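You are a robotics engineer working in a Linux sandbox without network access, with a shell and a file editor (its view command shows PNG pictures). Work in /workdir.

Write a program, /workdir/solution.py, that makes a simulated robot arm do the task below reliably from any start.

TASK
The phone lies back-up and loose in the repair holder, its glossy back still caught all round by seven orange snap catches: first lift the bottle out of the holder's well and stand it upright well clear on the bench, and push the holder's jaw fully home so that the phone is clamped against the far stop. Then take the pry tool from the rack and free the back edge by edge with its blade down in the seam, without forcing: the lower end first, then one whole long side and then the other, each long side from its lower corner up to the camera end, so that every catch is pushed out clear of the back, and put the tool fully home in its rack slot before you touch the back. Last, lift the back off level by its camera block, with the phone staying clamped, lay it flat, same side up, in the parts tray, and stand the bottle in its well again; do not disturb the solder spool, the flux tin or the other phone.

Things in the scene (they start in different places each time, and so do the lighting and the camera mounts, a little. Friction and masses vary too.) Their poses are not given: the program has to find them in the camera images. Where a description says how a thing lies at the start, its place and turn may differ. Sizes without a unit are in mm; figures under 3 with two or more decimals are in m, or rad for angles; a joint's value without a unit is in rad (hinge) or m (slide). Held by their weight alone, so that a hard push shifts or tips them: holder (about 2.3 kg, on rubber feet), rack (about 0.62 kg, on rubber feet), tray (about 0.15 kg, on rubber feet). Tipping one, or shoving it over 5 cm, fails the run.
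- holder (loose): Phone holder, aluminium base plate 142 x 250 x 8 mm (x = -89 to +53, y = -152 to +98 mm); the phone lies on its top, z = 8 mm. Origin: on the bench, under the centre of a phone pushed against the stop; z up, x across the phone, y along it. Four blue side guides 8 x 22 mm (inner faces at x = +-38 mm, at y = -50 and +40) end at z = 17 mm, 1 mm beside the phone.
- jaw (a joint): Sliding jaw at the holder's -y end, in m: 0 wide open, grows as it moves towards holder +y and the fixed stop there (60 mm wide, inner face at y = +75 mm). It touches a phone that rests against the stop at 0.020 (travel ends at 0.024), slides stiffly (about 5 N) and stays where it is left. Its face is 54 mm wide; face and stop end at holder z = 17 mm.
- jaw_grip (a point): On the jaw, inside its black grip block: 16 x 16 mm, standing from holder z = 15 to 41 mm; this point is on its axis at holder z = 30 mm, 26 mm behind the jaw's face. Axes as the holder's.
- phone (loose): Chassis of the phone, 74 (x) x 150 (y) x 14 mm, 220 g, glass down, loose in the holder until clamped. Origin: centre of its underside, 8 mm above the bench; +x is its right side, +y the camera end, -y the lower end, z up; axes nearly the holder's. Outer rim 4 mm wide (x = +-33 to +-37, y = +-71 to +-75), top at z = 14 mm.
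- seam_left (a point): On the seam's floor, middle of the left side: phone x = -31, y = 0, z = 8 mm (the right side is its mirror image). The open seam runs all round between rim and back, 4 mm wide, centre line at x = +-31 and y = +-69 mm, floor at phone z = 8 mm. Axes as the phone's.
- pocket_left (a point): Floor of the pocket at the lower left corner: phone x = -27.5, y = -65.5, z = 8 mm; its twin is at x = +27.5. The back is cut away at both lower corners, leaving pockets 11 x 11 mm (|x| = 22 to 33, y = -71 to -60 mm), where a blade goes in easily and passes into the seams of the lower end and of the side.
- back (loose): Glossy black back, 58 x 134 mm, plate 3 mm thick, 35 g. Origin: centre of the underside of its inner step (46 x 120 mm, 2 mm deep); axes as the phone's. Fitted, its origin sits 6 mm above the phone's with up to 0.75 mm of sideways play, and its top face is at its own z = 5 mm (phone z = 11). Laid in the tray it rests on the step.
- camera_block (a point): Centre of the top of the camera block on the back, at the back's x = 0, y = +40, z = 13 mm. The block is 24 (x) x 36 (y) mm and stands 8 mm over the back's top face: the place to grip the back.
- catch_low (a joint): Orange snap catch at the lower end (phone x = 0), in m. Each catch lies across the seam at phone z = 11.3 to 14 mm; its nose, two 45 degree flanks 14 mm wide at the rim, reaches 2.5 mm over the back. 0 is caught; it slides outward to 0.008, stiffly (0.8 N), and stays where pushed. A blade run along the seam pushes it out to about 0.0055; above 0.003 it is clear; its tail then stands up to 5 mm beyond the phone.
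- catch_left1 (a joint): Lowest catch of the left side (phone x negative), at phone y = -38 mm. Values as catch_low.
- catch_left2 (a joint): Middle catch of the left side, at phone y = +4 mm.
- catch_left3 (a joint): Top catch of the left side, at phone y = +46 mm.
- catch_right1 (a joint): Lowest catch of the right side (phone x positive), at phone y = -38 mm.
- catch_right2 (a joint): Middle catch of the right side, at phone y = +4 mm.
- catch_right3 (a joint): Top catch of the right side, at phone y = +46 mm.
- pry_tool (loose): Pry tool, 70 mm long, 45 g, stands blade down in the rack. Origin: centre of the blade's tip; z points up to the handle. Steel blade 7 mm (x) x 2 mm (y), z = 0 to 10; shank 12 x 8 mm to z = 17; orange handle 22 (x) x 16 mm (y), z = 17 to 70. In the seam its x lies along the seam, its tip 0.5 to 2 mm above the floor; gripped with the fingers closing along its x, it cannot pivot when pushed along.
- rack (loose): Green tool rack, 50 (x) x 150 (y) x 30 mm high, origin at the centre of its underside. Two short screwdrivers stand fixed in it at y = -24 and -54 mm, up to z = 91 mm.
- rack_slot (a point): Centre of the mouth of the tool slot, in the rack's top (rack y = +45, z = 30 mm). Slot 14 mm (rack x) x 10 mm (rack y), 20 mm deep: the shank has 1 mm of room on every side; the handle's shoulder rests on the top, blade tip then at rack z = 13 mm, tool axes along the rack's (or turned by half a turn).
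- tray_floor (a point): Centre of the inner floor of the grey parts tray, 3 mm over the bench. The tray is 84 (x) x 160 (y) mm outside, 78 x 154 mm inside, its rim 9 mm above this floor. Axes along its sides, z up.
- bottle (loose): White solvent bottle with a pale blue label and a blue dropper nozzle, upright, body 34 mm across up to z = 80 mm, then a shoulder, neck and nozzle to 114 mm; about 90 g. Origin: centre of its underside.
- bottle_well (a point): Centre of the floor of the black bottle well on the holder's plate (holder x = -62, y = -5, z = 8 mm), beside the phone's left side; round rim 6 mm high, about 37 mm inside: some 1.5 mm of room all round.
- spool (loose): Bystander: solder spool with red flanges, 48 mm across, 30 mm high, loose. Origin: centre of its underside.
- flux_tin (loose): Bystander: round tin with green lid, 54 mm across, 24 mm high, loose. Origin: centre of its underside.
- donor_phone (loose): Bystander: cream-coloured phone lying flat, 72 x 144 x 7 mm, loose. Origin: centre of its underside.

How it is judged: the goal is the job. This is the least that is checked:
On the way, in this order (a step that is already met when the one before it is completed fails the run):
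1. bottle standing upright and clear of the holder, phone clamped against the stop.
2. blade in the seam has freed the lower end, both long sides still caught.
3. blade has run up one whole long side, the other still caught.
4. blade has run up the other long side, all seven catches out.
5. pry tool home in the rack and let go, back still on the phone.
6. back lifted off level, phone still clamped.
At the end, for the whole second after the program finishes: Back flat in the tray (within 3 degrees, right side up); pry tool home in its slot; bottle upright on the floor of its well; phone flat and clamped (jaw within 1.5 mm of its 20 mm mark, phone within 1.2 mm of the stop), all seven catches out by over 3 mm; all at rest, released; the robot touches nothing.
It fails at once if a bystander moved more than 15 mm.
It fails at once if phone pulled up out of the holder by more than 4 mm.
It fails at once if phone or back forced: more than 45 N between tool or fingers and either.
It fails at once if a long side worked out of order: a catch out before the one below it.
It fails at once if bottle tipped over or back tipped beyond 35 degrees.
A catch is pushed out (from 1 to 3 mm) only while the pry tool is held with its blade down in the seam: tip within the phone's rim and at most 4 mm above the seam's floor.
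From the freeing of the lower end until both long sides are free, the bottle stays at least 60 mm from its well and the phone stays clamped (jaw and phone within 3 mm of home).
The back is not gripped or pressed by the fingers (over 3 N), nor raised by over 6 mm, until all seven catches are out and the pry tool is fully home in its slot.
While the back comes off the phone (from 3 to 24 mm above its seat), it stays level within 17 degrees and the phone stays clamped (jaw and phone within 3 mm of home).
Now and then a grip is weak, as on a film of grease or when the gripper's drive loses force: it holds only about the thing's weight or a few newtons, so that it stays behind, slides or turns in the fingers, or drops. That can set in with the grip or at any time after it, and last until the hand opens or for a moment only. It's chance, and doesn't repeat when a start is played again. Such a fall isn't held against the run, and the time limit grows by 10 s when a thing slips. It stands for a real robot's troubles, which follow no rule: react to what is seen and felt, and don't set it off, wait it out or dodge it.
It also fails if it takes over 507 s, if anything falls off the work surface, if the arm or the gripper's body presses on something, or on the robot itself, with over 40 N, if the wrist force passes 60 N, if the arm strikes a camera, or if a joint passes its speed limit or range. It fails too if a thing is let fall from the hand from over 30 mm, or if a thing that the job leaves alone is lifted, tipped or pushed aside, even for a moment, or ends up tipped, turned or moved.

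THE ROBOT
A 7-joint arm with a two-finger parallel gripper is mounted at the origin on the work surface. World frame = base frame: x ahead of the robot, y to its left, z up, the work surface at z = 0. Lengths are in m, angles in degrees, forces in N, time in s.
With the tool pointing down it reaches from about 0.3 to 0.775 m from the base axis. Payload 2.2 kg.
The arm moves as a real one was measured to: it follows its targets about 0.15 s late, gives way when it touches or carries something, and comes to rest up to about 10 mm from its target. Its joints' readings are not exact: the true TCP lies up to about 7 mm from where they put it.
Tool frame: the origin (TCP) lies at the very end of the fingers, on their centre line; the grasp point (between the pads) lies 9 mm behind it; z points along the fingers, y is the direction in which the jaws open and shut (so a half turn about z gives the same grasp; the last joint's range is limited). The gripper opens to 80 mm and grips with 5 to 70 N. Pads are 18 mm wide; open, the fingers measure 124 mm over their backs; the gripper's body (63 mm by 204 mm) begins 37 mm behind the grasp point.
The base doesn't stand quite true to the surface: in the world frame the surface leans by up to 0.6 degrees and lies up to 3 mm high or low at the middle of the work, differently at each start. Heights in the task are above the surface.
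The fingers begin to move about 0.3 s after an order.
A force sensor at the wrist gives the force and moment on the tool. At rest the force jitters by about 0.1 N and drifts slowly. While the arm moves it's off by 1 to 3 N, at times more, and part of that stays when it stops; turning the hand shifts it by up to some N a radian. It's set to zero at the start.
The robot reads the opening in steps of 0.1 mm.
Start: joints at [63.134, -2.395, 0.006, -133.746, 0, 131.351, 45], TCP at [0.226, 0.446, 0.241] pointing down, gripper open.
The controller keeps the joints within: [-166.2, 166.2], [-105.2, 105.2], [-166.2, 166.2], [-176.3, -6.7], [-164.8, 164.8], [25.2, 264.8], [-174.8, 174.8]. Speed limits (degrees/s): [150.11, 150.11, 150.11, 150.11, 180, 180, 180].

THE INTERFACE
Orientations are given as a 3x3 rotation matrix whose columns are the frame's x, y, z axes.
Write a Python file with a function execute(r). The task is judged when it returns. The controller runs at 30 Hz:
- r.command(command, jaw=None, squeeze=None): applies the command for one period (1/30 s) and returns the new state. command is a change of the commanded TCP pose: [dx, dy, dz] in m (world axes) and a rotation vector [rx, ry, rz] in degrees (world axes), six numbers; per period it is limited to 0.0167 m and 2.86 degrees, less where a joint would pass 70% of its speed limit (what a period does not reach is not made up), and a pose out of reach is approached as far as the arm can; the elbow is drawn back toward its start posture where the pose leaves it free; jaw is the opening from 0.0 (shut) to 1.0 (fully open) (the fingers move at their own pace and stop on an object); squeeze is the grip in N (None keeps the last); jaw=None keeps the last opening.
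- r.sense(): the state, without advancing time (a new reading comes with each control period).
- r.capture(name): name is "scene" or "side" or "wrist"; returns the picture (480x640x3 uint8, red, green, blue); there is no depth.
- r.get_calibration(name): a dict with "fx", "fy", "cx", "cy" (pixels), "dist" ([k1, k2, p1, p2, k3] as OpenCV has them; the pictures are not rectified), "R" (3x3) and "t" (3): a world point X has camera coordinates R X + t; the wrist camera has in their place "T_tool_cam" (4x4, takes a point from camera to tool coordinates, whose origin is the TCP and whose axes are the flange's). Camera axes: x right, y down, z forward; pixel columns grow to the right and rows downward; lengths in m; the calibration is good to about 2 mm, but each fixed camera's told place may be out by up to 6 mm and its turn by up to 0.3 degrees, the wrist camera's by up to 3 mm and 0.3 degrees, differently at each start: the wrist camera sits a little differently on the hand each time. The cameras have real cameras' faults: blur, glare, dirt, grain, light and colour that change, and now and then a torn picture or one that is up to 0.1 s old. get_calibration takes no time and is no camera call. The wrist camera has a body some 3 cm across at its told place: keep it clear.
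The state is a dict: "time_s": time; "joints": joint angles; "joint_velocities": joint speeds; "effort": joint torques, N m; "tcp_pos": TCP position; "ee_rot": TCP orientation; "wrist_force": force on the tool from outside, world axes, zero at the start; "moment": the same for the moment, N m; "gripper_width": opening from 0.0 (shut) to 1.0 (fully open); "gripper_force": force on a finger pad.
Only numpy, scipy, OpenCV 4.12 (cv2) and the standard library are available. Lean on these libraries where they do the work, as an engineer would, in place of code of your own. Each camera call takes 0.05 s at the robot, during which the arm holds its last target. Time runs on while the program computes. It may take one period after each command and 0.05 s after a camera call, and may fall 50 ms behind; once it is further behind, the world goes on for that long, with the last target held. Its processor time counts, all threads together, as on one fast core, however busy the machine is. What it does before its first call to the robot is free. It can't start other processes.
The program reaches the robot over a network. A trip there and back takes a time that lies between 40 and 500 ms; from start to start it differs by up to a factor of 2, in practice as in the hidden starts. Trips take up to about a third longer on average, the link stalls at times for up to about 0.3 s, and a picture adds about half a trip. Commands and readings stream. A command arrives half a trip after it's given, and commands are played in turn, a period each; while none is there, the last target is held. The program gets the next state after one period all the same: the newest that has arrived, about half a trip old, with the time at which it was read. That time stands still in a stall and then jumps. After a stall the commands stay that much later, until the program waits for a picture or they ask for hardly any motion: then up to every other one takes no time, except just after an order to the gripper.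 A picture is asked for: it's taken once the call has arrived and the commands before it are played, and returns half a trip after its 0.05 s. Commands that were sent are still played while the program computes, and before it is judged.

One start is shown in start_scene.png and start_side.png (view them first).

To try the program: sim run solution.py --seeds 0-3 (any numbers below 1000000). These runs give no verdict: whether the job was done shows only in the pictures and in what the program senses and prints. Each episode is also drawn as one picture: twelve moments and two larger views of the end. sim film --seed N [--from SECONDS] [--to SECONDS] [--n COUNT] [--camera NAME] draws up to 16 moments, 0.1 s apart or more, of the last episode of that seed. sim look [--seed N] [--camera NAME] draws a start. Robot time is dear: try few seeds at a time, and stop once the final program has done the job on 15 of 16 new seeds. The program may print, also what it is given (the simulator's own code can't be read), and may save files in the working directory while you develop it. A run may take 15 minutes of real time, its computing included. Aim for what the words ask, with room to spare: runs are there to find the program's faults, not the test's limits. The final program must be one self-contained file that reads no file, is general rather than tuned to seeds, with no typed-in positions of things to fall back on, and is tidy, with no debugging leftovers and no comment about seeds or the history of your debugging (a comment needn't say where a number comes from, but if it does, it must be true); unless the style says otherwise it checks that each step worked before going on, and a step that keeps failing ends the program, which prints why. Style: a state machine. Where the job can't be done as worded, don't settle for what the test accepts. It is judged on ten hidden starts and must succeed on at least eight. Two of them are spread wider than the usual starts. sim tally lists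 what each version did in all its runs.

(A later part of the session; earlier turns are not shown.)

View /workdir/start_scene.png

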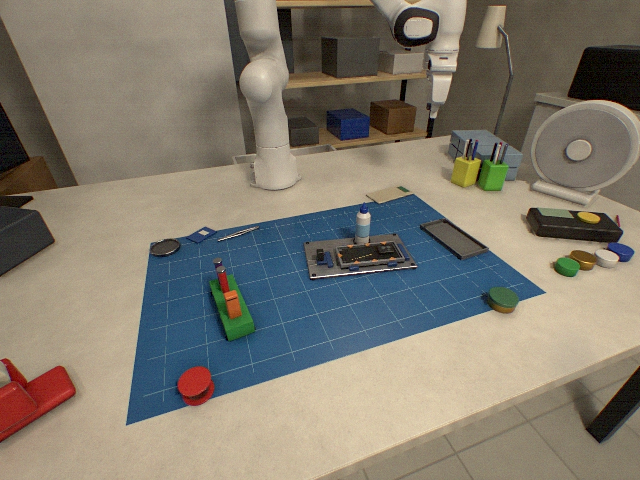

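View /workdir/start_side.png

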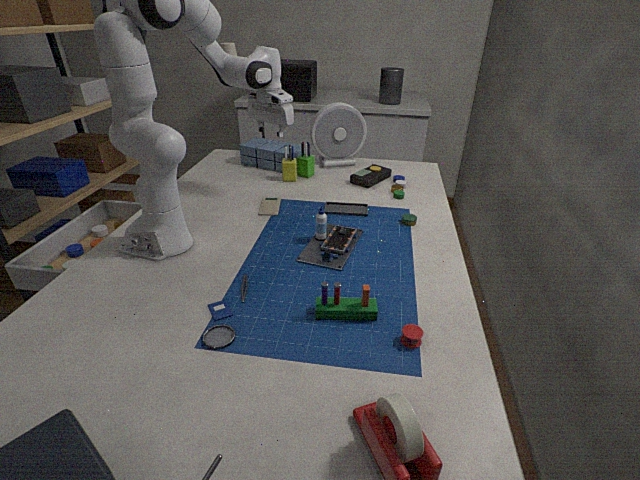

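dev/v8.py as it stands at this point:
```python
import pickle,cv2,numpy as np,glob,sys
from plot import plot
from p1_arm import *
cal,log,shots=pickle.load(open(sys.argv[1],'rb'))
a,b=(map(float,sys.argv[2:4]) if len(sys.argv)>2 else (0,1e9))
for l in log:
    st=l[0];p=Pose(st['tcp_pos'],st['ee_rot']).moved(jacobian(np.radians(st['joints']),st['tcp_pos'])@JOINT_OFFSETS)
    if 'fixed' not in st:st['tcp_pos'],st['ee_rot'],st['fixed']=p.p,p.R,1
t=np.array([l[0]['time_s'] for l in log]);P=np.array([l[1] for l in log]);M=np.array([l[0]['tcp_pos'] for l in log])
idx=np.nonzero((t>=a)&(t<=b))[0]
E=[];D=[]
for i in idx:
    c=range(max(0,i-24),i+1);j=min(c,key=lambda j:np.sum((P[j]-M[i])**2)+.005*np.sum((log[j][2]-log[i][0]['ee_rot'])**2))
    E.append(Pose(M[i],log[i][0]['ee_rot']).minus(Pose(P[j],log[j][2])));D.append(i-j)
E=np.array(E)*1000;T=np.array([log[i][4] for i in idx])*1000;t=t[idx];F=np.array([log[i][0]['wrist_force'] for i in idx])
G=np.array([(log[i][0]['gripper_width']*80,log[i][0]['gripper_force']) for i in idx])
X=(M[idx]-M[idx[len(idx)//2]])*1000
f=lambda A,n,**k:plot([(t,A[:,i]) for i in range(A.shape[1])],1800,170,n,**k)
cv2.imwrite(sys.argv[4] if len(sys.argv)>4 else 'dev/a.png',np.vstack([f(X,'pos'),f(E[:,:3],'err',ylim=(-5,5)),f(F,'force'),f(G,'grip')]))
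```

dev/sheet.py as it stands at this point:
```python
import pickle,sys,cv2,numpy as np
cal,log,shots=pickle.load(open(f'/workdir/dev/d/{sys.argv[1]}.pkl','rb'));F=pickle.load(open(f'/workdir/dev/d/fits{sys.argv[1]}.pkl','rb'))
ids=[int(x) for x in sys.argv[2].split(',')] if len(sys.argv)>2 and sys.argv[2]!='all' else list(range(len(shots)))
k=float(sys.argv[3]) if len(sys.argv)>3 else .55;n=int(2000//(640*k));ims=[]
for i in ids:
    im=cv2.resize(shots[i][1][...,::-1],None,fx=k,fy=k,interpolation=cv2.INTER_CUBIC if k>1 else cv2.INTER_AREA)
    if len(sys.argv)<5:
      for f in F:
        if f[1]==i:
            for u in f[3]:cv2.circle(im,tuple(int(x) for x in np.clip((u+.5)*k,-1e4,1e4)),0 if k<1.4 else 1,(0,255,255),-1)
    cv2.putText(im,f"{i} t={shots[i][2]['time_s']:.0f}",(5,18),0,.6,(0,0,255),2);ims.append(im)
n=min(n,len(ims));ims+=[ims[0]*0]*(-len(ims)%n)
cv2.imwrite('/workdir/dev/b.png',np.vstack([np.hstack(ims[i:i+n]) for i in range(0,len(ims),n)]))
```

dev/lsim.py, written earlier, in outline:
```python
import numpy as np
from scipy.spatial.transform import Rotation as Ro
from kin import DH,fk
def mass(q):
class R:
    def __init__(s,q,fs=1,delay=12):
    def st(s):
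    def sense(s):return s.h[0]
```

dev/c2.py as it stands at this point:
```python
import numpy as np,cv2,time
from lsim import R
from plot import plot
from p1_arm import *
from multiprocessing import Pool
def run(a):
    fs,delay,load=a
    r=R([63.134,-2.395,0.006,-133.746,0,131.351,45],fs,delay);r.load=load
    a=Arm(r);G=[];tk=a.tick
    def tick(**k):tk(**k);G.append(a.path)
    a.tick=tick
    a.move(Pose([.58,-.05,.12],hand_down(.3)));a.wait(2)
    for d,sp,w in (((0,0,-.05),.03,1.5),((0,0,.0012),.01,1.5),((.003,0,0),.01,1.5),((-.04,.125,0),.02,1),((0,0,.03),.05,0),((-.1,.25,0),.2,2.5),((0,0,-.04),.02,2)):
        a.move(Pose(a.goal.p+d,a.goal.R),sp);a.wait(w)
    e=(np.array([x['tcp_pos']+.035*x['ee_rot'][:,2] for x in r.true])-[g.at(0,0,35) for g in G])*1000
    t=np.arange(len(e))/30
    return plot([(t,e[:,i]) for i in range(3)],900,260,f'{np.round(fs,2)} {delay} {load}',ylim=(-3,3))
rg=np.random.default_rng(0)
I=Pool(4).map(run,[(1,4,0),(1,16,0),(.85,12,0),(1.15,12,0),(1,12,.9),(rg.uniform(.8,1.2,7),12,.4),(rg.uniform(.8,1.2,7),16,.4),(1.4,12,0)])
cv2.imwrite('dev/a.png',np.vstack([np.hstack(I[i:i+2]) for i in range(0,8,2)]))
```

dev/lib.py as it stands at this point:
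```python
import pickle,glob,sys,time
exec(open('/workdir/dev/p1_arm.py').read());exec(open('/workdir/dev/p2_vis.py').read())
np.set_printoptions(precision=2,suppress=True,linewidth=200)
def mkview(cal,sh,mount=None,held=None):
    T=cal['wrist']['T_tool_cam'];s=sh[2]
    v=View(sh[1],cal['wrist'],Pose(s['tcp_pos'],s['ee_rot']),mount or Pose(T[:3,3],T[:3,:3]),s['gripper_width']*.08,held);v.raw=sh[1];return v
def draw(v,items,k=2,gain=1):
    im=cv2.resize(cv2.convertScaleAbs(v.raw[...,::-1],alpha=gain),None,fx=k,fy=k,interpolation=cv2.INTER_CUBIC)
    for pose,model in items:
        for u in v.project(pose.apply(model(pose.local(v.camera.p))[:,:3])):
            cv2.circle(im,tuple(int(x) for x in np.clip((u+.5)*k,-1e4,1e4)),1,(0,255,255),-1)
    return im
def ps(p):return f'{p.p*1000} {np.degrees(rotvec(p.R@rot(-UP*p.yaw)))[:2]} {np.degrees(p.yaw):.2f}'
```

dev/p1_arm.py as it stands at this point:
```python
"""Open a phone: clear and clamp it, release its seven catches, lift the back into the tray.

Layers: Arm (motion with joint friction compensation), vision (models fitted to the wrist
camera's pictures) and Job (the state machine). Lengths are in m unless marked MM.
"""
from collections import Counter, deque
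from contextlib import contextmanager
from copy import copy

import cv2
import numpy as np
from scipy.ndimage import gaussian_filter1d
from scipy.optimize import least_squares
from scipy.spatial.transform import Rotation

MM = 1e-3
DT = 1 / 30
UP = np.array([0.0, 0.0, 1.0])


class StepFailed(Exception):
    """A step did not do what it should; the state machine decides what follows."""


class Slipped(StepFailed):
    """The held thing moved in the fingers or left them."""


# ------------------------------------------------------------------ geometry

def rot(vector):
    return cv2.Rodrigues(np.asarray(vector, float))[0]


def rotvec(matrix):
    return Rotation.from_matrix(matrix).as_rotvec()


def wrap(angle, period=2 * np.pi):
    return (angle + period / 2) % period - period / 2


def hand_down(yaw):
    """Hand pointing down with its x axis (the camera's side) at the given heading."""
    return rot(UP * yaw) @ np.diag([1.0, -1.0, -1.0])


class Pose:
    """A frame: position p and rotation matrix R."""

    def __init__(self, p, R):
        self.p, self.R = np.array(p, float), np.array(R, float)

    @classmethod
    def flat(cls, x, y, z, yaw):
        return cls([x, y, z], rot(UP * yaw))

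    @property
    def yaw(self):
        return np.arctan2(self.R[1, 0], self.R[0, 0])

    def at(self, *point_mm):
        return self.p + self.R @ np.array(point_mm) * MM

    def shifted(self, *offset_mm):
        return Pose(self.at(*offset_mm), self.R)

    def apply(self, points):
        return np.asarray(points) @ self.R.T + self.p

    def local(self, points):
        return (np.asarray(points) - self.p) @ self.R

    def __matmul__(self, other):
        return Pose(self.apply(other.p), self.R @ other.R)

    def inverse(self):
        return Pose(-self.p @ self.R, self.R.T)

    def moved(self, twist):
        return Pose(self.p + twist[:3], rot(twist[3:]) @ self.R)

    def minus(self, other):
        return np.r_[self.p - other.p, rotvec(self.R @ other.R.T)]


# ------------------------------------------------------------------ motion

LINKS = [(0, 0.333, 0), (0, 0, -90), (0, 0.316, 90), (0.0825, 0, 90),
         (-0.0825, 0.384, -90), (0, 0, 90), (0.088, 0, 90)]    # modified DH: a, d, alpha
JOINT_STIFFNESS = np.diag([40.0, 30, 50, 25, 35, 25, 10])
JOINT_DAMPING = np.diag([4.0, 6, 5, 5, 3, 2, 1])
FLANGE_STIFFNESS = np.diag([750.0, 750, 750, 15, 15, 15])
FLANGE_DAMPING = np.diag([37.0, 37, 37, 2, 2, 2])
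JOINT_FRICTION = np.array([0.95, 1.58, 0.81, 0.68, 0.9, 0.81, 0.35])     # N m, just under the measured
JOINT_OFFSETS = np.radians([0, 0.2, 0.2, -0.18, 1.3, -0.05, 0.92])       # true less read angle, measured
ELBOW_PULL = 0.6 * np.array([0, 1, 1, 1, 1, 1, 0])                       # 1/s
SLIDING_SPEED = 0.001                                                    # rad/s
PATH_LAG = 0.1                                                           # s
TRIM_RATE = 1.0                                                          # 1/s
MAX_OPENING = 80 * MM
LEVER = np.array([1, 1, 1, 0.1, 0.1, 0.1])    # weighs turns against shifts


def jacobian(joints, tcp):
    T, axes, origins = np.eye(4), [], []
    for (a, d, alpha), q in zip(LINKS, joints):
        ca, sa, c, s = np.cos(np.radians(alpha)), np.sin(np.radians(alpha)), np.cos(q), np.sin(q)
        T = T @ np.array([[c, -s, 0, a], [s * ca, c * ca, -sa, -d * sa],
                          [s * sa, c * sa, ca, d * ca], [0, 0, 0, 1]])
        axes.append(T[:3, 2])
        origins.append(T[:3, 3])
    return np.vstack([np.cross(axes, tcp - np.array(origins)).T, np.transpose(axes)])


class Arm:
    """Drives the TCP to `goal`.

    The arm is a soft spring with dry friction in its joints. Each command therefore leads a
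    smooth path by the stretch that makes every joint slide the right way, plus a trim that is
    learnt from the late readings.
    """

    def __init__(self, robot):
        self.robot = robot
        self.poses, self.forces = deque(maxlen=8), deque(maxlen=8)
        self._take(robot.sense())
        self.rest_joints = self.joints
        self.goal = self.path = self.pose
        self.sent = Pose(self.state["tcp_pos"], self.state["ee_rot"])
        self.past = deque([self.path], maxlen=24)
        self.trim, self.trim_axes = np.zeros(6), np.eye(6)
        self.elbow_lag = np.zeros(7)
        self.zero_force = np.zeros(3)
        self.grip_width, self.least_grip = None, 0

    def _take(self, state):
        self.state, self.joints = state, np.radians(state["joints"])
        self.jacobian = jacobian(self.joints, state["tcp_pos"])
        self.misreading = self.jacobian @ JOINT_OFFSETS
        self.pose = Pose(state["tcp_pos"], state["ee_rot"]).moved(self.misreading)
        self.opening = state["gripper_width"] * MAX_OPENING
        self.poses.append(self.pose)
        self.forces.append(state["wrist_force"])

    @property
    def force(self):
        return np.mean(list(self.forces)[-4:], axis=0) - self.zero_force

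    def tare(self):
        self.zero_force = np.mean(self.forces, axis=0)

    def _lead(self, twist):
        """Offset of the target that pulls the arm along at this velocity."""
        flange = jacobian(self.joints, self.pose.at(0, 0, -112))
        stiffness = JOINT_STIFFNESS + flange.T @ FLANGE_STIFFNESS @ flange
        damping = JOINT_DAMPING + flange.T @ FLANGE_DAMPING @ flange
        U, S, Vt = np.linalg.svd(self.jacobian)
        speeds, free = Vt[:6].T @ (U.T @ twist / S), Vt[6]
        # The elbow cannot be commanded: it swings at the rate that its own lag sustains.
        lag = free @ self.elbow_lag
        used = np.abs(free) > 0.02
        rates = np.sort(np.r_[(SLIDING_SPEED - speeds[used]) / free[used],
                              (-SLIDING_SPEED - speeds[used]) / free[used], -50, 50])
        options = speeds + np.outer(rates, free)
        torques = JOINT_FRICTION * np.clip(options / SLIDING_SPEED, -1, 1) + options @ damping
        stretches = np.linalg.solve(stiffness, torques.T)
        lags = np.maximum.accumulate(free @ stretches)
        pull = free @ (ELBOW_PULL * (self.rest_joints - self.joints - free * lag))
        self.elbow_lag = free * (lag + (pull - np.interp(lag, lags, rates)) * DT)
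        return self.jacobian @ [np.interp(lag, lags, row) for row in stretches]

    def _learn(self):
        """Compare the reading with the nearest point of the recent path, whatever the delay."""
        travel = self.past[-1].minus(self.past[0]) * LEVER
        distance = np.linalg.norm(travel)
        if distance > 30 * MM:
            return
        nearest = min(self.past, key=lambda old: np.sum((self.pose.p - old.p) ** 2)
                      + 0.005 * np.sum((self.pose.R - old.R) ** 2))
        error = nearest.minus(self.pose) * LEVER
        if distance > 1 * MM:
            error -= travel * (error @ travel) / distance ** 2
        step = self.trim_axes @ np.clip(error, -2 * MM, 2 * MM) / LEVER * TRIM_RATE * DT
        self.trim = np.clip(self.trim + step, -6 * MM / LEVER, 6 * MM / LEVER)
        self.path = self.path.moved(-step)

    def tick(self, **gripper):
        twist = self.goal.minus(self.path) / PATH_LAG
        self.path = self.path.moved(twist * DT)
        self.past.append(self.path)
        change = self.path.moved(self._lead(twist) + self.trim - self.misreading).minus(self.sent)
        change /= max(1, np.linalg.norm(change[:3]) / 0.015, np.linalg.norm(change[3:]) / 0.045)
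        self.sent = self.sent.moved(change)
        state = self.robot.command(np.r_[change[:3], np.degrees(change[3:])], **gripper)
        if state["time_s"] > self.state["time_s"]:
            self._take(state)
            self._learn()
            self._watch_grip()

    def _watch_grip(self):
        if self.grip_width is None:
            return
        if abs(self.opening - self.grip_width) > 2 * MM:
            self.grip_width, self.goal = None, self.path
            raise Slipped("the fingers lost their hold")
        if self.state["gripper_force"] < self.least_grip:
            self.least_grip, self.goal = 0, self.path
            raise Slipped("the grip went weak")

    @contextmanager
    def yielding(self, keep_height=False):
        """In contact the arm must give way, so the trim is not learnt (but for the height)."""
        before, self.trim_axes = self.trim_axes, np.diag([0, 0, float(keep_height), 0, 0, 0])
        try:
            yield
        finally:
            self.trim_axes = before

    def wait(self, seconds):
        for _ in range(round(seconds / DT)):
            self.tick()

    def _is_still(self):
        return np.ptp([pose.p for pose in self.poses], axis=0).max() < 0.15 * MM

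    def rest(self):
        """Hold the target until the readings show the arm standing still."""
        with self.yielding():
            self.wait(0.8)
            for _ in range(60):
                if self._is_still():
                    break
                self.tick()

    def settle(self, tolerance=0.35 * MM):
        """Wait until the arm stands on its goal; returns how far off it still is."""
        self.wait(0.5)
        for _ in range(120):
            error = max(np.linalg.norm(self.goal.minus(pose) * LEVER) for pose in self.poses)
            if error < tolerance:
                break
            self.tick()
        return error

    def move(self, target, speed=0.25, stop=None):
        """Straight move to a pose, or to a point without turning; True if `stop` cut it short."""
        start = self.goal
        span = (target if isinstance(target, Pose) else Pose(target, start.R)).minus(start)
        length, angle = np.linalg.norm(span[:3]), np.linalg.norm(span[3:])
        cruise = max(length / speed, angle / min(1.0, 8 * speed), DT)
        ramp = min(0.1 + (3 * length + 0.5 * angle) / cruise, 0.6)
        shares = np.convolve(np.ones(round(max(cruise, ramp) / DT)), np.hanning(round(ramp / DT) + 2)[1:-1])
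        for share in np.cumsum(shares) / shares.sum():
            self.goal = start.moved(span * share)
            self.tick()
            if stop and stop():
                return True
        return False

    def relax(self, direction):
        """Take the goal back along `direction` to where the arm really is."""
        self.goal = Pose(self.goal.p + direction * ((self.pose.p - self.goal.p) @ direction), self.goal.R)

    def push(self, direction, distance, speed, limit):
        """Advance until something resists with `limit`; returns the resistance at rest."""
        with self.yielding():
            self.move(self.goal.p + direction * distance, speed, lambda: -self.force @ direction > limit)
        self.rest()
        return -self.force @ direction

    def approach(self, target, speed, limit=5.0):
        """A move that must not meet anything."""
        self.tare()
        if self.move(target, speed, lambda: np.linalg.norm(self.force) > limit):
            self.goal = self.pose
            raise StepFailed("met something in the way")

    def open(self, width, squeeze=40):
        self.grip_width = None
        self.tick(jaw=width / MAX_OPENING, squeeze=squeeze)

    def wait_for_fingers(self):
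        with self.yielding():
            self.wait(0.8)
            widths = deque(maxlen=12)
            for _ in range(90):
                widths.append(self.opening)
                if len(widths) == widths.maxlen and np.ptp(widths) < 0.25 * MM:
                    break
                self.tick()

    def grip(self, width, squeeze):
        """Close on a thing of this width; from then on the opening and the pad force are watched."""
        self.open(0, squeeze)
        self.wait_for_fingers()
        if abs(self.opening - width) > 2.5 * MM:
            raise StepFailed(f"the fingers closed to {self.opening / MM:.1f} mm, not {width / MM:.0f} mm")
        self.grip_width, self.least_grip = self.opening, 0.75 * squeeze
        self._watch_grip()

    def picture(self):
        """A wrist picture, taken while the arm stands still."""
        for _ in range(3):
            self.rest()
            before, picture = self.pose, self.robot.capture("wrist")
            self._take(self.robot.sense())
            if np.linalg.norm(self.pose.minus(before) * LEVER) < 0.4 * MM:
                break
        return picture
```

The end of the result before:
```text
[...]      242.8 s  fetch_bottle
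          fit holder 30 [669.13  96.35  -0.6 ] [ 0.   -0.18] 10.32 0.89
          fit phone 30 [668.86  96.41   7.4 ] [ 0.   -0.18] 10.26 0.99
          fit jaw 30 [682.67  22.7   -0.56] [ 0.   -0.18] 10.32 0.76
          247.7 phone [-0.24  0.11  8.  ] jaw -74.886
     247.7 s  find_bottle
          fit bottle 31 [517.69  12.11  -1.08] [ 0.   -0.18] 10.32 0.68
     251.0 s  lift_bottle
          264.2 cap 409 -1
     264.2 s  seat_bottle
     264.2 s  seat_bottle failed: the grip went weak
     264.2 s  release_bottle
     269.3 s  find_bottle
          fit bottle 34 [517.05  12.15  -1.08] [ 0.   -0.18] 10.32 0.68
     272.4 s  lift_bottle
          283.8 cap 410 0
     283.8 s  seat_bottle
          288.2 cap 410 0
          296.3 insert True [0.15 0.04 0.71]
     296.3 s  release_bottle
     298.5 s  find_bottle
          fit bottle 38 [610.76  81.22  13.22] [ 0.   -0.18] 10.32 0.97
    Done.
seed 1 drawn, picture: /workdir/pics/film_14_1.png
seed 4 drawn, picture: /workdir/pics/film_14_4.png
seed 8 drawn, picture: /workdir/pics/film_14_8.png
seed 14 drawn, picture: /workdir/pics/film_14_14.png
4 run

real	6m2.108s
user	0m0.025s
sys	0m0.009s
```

```bash
cd /workdir; cat >> dev/lib.py <<'E'
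def load(n):
    cal,log,shots=pickle.load(open(f'/workdir/dev/d/{n}.pkl','rb'));F=pickle.load(open(f'/workdir/dev/d/fits{n}.pkl','rb'))
    def view(i):
        v=mkview(cal,shots[i]);s=shots[i][2];v.hand=v.hand.moved(jacobian(np.radians(s['joints']),s['tcp_pos'])@JOINT_OFFSETS)
        f=F[0];v.mount=Pose(f[5],f[6]).inverse()@v.mount;return v
    return view,[(f[0],f[1],Pose(f[5],f[6])) for f in F],log
E
cat > dev/t10.py <<'E'
from lib import *
# true holder height = fitted + mean touch residual
for n,tz in (('r2_8261',-2.35+2.3),('r2_248c',1.7+1.35),('r2_027f',-1.46+1.8),('r2_7c01',-.68+1.45),('r1_311b',-.6)):
    view,F,log=load(n);print(n,round(tz,2))
    js=[f[1] for f in F if f[0]=='jaw']
    for i in (js[0],js[-1] if n[1]=='1' else js[2]):
        v=view(i);h=[f[2] for f in F if f[0]=='holder' and f[1]==i][0];p=[f[2] for f in F if f[0]=='phone' and f[1]==i][0];out=[]
        for mix in (NOT_BLUE,(0,1,0),(1,0,0)):
          for ey in (1,0):
            a,q=fit([v],h,lambda e:rectangle((-89,53),(-152,98),8,mix,eye=e if ey else None),(3,3,3,.3,.3,1),(4,3,2));out.append(f'{a.p[2]*1000-tz:.1f}/{np.degrees(rotvec(a.R@rot(-UP*a.yaw)))[1]:.1f}')
        a,q=fit([v],p,lambda e:phone_outline(e,CATCHES if i<12 else []),(3,3,3,.1,.1,1),(4,3,2));out.append(f'phone {a.p[2]*1000-8-tz:.1f}')
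        print('  ',out)
    for f in F:
        if f[0]=='bottle':
            a,q=fit([view(f[1])],f[2],bottle_outline,(3,3,6,0,0,0),(6,4,3,2));print('   bottle',f[1],h.local(a.p)*1000+[0,0,h.p[2]*1000-tz],round(q,2))
E
python3 dev/t10.py;python3 dev/v8.py dev/d/r2_7c01.pkl 123 186;python3 dev/sheet.py r2_8261 8,12,14,6 1.5
```

View /workdir/dev/a.png

View /workdir/dev/b.png

```text
r2_8261 -0.05
   ['-2.4/0.9', '-2.3/0.4', '-4.2/0.9', '-4.2/0.0', '-3.0/0.9', '-3.0/0.1', 'phone -1.1']
   ['-2.3/0.9', '-2.2/0.5', '-4.2/0.9', '-4.2/0.1', '-3.0/0.9', '-3.0/0.2', 'phone -0.8']
   bottle 3 [-61.55  -5.22  10.94] 0.93
   bottle 6 [-187.49   61.42   -0.08] 0.79
r2_248c 3.05
   ['-1.4/0.7', '-1.4/0.6', '-3.2/0.7', '-3.1/0.3', '-1.8/0.6', '-1.8/0.4', 'phone -0.5']
   ['-1.4/0.7', '-1.3/0.8', '-3.2/0.7', '-3.1/0.4', '-1.8/0.6', '-1.7/0.5', 'phone -0.2']
   bottle 3 [-58.76  -5.24  13.66] 0.97
   bottle 6 [-149.61   -9.9     3.84] 0.96
   bottle 30 [-149.97  -10.12    3.51] 0.96
   bottle 34 [-59.91  -4.91  12.59] 0.88
r2_027f 0.34
   ['-1.9/0.6', '-1.9/0.3', '-3.7/0.6', '-3.7/0.1', '-2.4/0.7', '-2.4/0.2', 'phone -1.2']
   ['-1.9/0.6', '-1.9/0.5', '-3.7/0.6', '-3.7/0.2', '-2.4/0.6', '-2.4/0.3', 'phone -0.9']
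   bottle 3 [-59.36  -5.07  12.8 ] 0.86
   bottle 6 [-162.18   -1.94    1.14] 0.89
   bottle 31 [-163.15   -2.04   -0.2 ] 0.89
   bottle 35 [-60.61  -4.74  12.35] 0.86
r2_7c01 0.77
   ['-1.5/-0.0', '-1.6/-0.2', '-3.4/-0.0', '-3.5/-0.5', '-1.8/0.2', '-1.9/-0.6', 'phone -0.5']
   ['-1.5/-0.0', '-1.5/-0.3', '-3.3/-0.1', '-3.5/-0.5', '-1.8/0.2', '-1.9/-0.5', 'phone -0.2']
   bottle 3 [-58.45  -5.22  14.58] 0.88
   bottle 6 [-161.71  -55.28    4.52] 0.99
   bottle 31 [-161.73  -55.36    4.77] 0.99
   bottle 34 [-162.09  -55.25    4.83] 0.99
   bottle 38 [-59.89  -4.35  13.19] 0.97
r1_311b -0.6
   ['-0.9/0.0', '-0.8/-0.3', '-2.5/-0.1', '-2.6/-0.7', '-1.3/-0.0', '-1.3/-0.5', 'phone -0.0']
   ['-1.0/0.0', '-1.0/-0.3', '-2.7/-0.1', '-2.7/-0.8', '-1.4/0.0', '-1.5/-0.5', 'phone 0.0']
   bottle 3 [-57.62  -9.83  15.09] 0.9
   bottle 6 [-160.55   -9.78    6.64] 0.87
```

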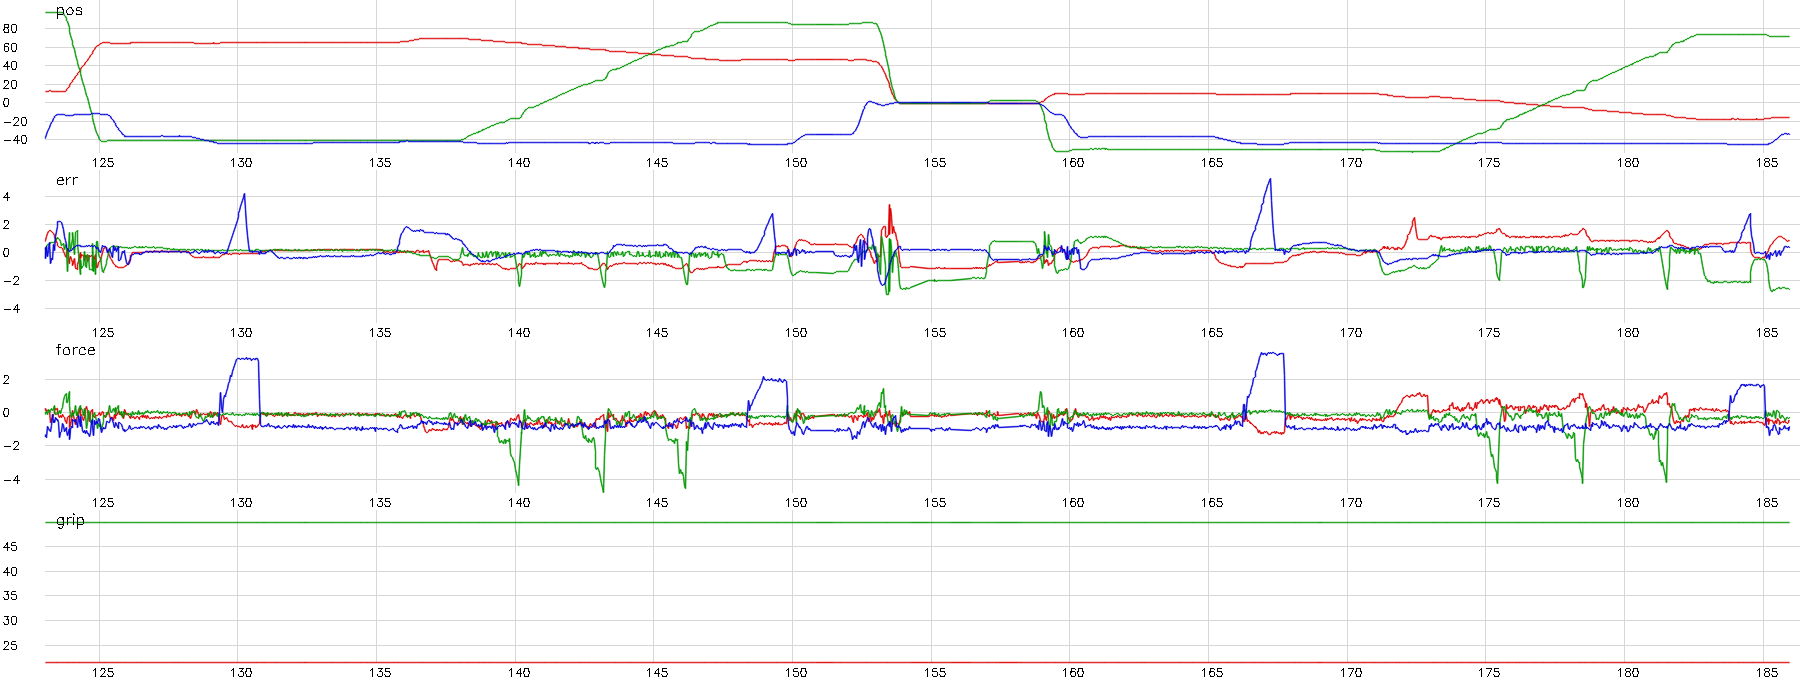

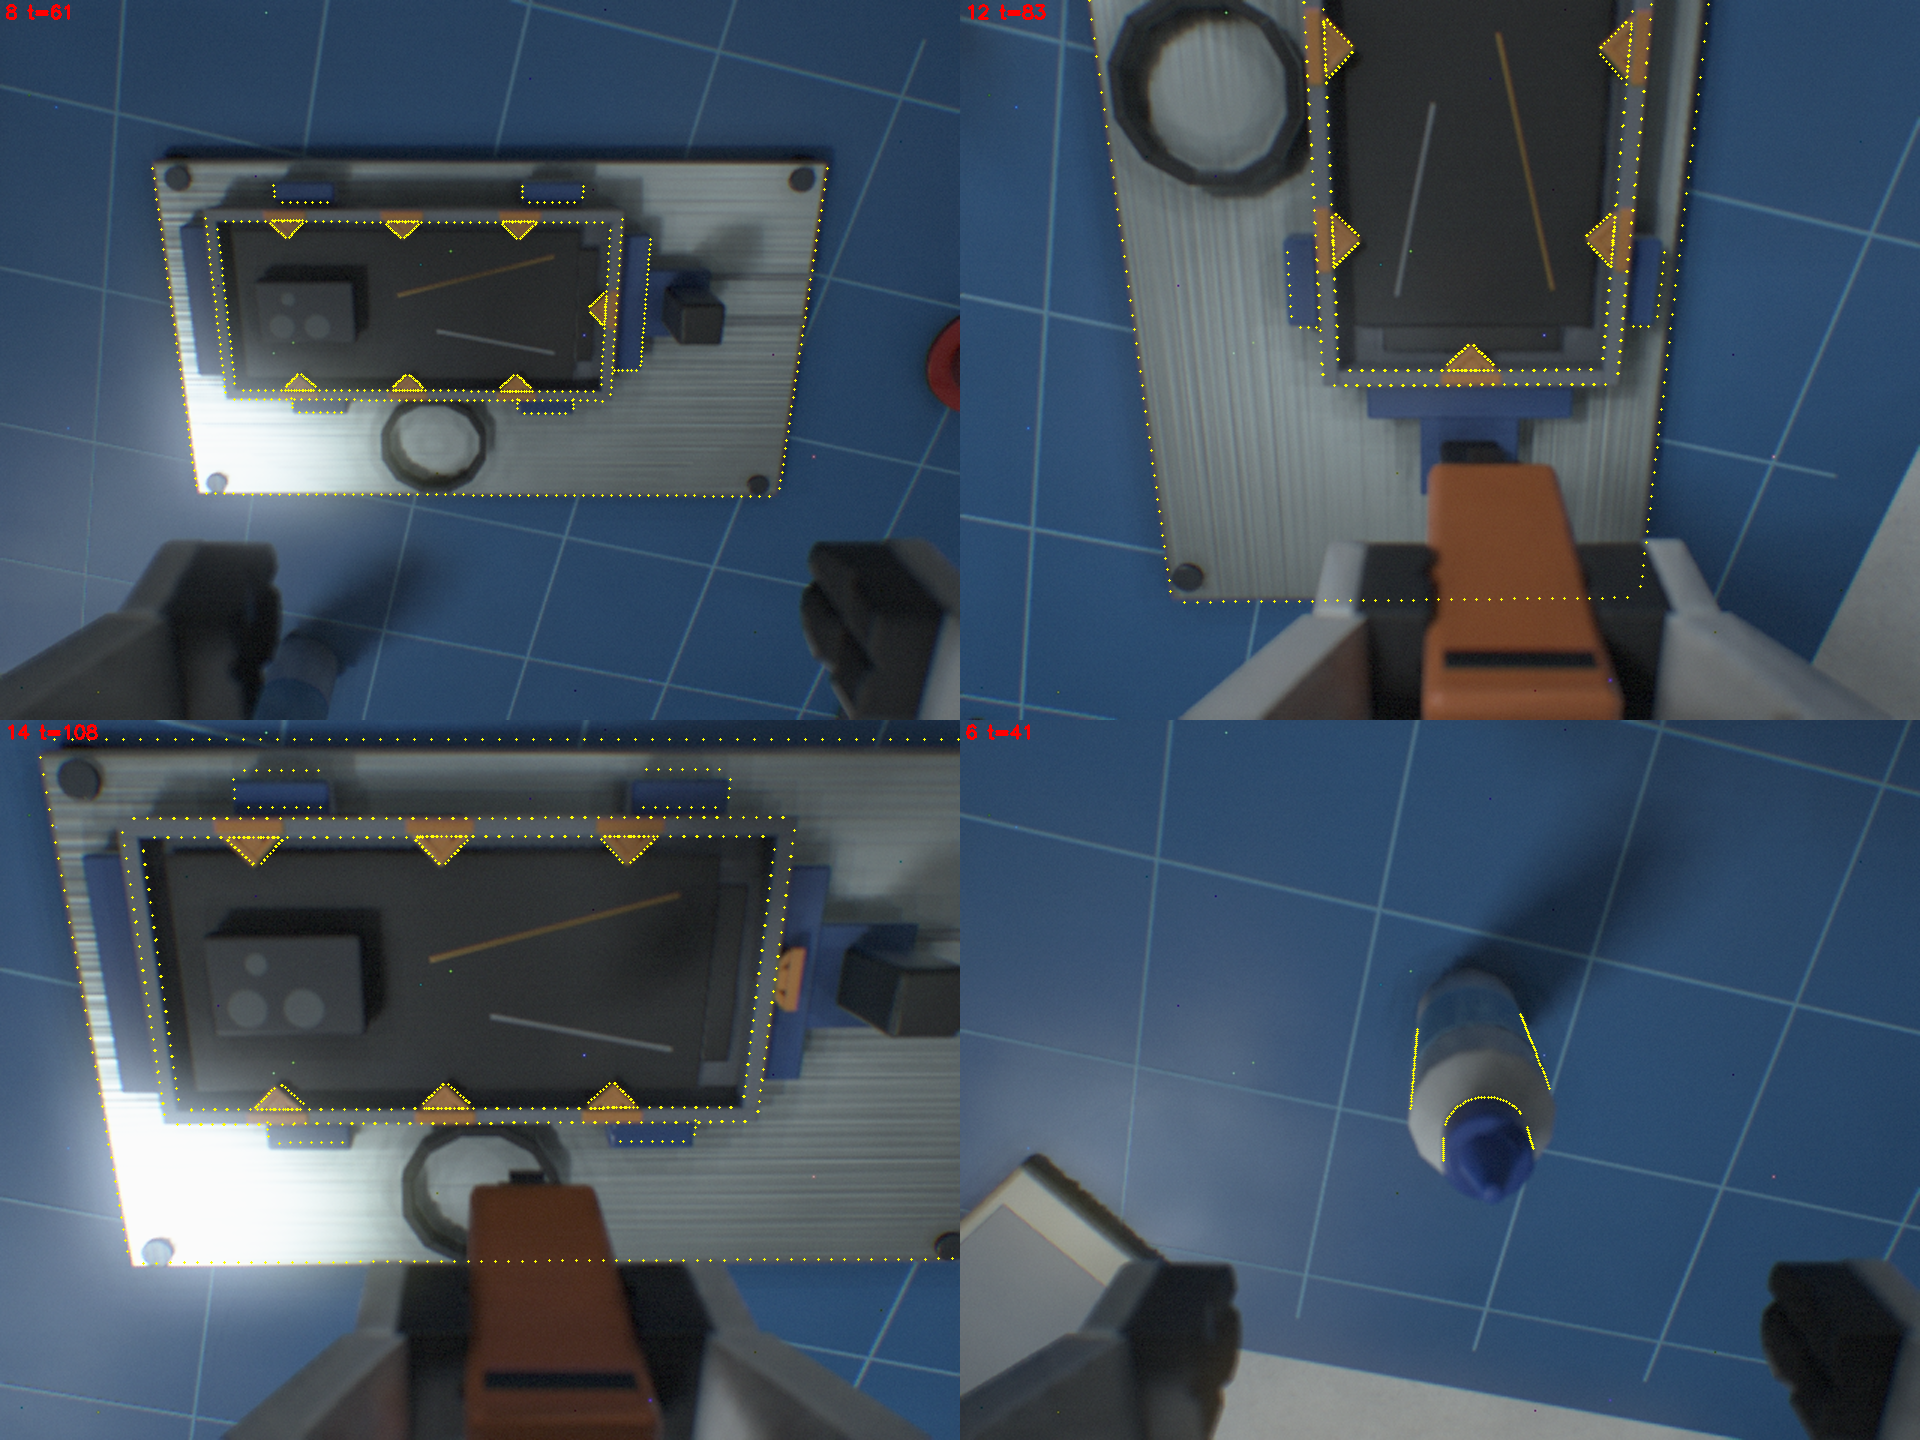

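```bash
cd /workdir; python3 - <<'E'
s=open('dev/p1_arm.py').read()
s=s.replace('''        step = self.trim_axes @ np.clip''','''        error *= max(0, 1 - DEAD_BAND / (np.linalg.norm(error) + 1e-9))
        step = self.trim_axes @ np.clip''').replace("MAX_OPENING = 80","DEAD_BAND = 0.1 * MM\nMAX_OPENING = 80")
open('dev/p1_arm.py','w').write(s)
E
cat > dev/c2.py <<'E'
import numpy as np,cv2,time,itertools
from lsim import R
import p1_arm as P
from p1_arm import *
from multiprocessing import Pool
F0=np.array([1.02,1.66,.87,.72,.97,.86,.37])
def run(a):
    (v0,db,fs,rate),(x,y,yaw,delay)=a
    P.SLIDING_SPEED=v0;P.DEAD_BAND=db*MM;P.JOINT_FRICTION=F0*fs;P.TRIM_RATE=rate;P.JOINT_OFFSETS=np.zeros(7)
    r=R([np.degrees(np.arctan2(y,x)),10,0,-125,0,135,45],1,delay);r.q0=np.radians([63.134,-2.395,0.006,-133.746,0,131.351,45]);r.load=.45
    a=Arm(r);a.rest_joints=r.q0
    a.move(Pose([x,y+.1,.09],hand_down(yaw)));a.rest();a.move(np.array([x,y,.088]),.12);a.move(np.array([x,y,.064]),.04)
    t=r.t;a.settle();t1=r.t-t;tip=lambda s:s['tcp_pos']+.038*s['ee_rot'][:,2]
    with a.yielding():a.move(a.goal.p-UP*.01,.007)
    a.rest();e0=np.linalg.norm((tip(r.true[-1])-a.goal.at(0,0,38))[:2])*1e3
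    a.goal=Pose(np.r_[a.goal.p[:2],a.pose.p[2]+.0013],a.goal.R);a.wait(.5);t=r.t;a.settle();t2=r.t-t
    n=len(r.true);z=a.goal.at(0,0,38)[2];d=rot(UP*yaw)
    with a.yielding(True):a.move(a.goal.p+d[:,0]*.005*(1 if delay%2 else -1),.006)
    a.rest()
    with a.yielding(True):a.move(a.goal.p+d[:,1]*.06,.014)
    e=np.array([tip(s)[2]-z for s in r.true[n:]])*1e3
    return t1,t2,e0,abs(e).max()
C=[(.001,0,.94,1),(.0003,0,.94,1),(.0003,.1,.94,1),(.0001,.1,.94,1),(.0003,.1,.98,1),(.0001,.1,.98,1),(.0003,.1,.98,.7),(.0001,.1,1.0,.7)]
S=[(.70,.03,.18,13),(.70,.1,-.3,10),(.5,-.15,.3,12),(.58,0,0,9),(.62,.1,.2,14),(.46,0,-.2,11)]
o=np.array(Pool(4).map(run,list(itertools.product(C,S)))).reshape(len(C),len(S),4)
np.set_printoptions(precision=2,suppress=True,linewidth=200)
for c,x in zip(C,o):print(c,x[:,:2].mean(0),x[:,2],x[:,3])
E
time OMP_NUM_THREADS=1 python3 dev/c2.py
```

```text
(0.001, 0, 0.94, 1) [2.88 2.25] [0.62 1.   1.13 1.1  0.77 0.49] [0.73 0.43 0.85 0.19 0.48 0.3 ]
(0.0003, 0, 0.94, 1) [1.68 1.14] [0.6  0.68 0.48 0.63 0.64 0.35] [0.34 0.32 0.35 0.33 0.47 0.35]
(0.0003, 0.1, 0.94, 1) [1.71 1.33] [0.59 0.57 0.46 0.63 0.61 0.32] [0.3  0.33 0.31 0.31 0.34 0.29]
(0.0001, 0.1, 0.94, 1) [1.75 1.1 ] [0.49 0.64 0.43 0.49 0.54 0.23] [0.28 0.33 0.29 0.41 0.35 0.36]
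(0.0003, 0.1, 0.98, 1) [2.24 0.97] [0.32 0.27 0.22 0.21 0.35 0.07] [0.15 0.16 0.18 0.1  0.15 0.2 ]
(0.0001, 0.1, 0.98, 1) [1.72 0.87] [0.23 0.33 0.25 0.24 0.38 0.07] [0.14 0.27 0.17 0.14 0.14 0.16]
(0.0003, 0.1, 0.98, 0.7) [1.83 1.07] [0.44 0.51 0.3  0.27 0.37 0.18] [0.18 0.16 0.15 0.12 0.18 0.13]
(0.0001, 0.1, 1.0, 0.7) [2.06 0.97] [0.05 0.14 0.19 0.16 0.22 0.01] [0.15 0.11 0.11 0.1  0.13 0.15]

real	0m26.625s
user	1m41.648s
sys	0m0.117s
```

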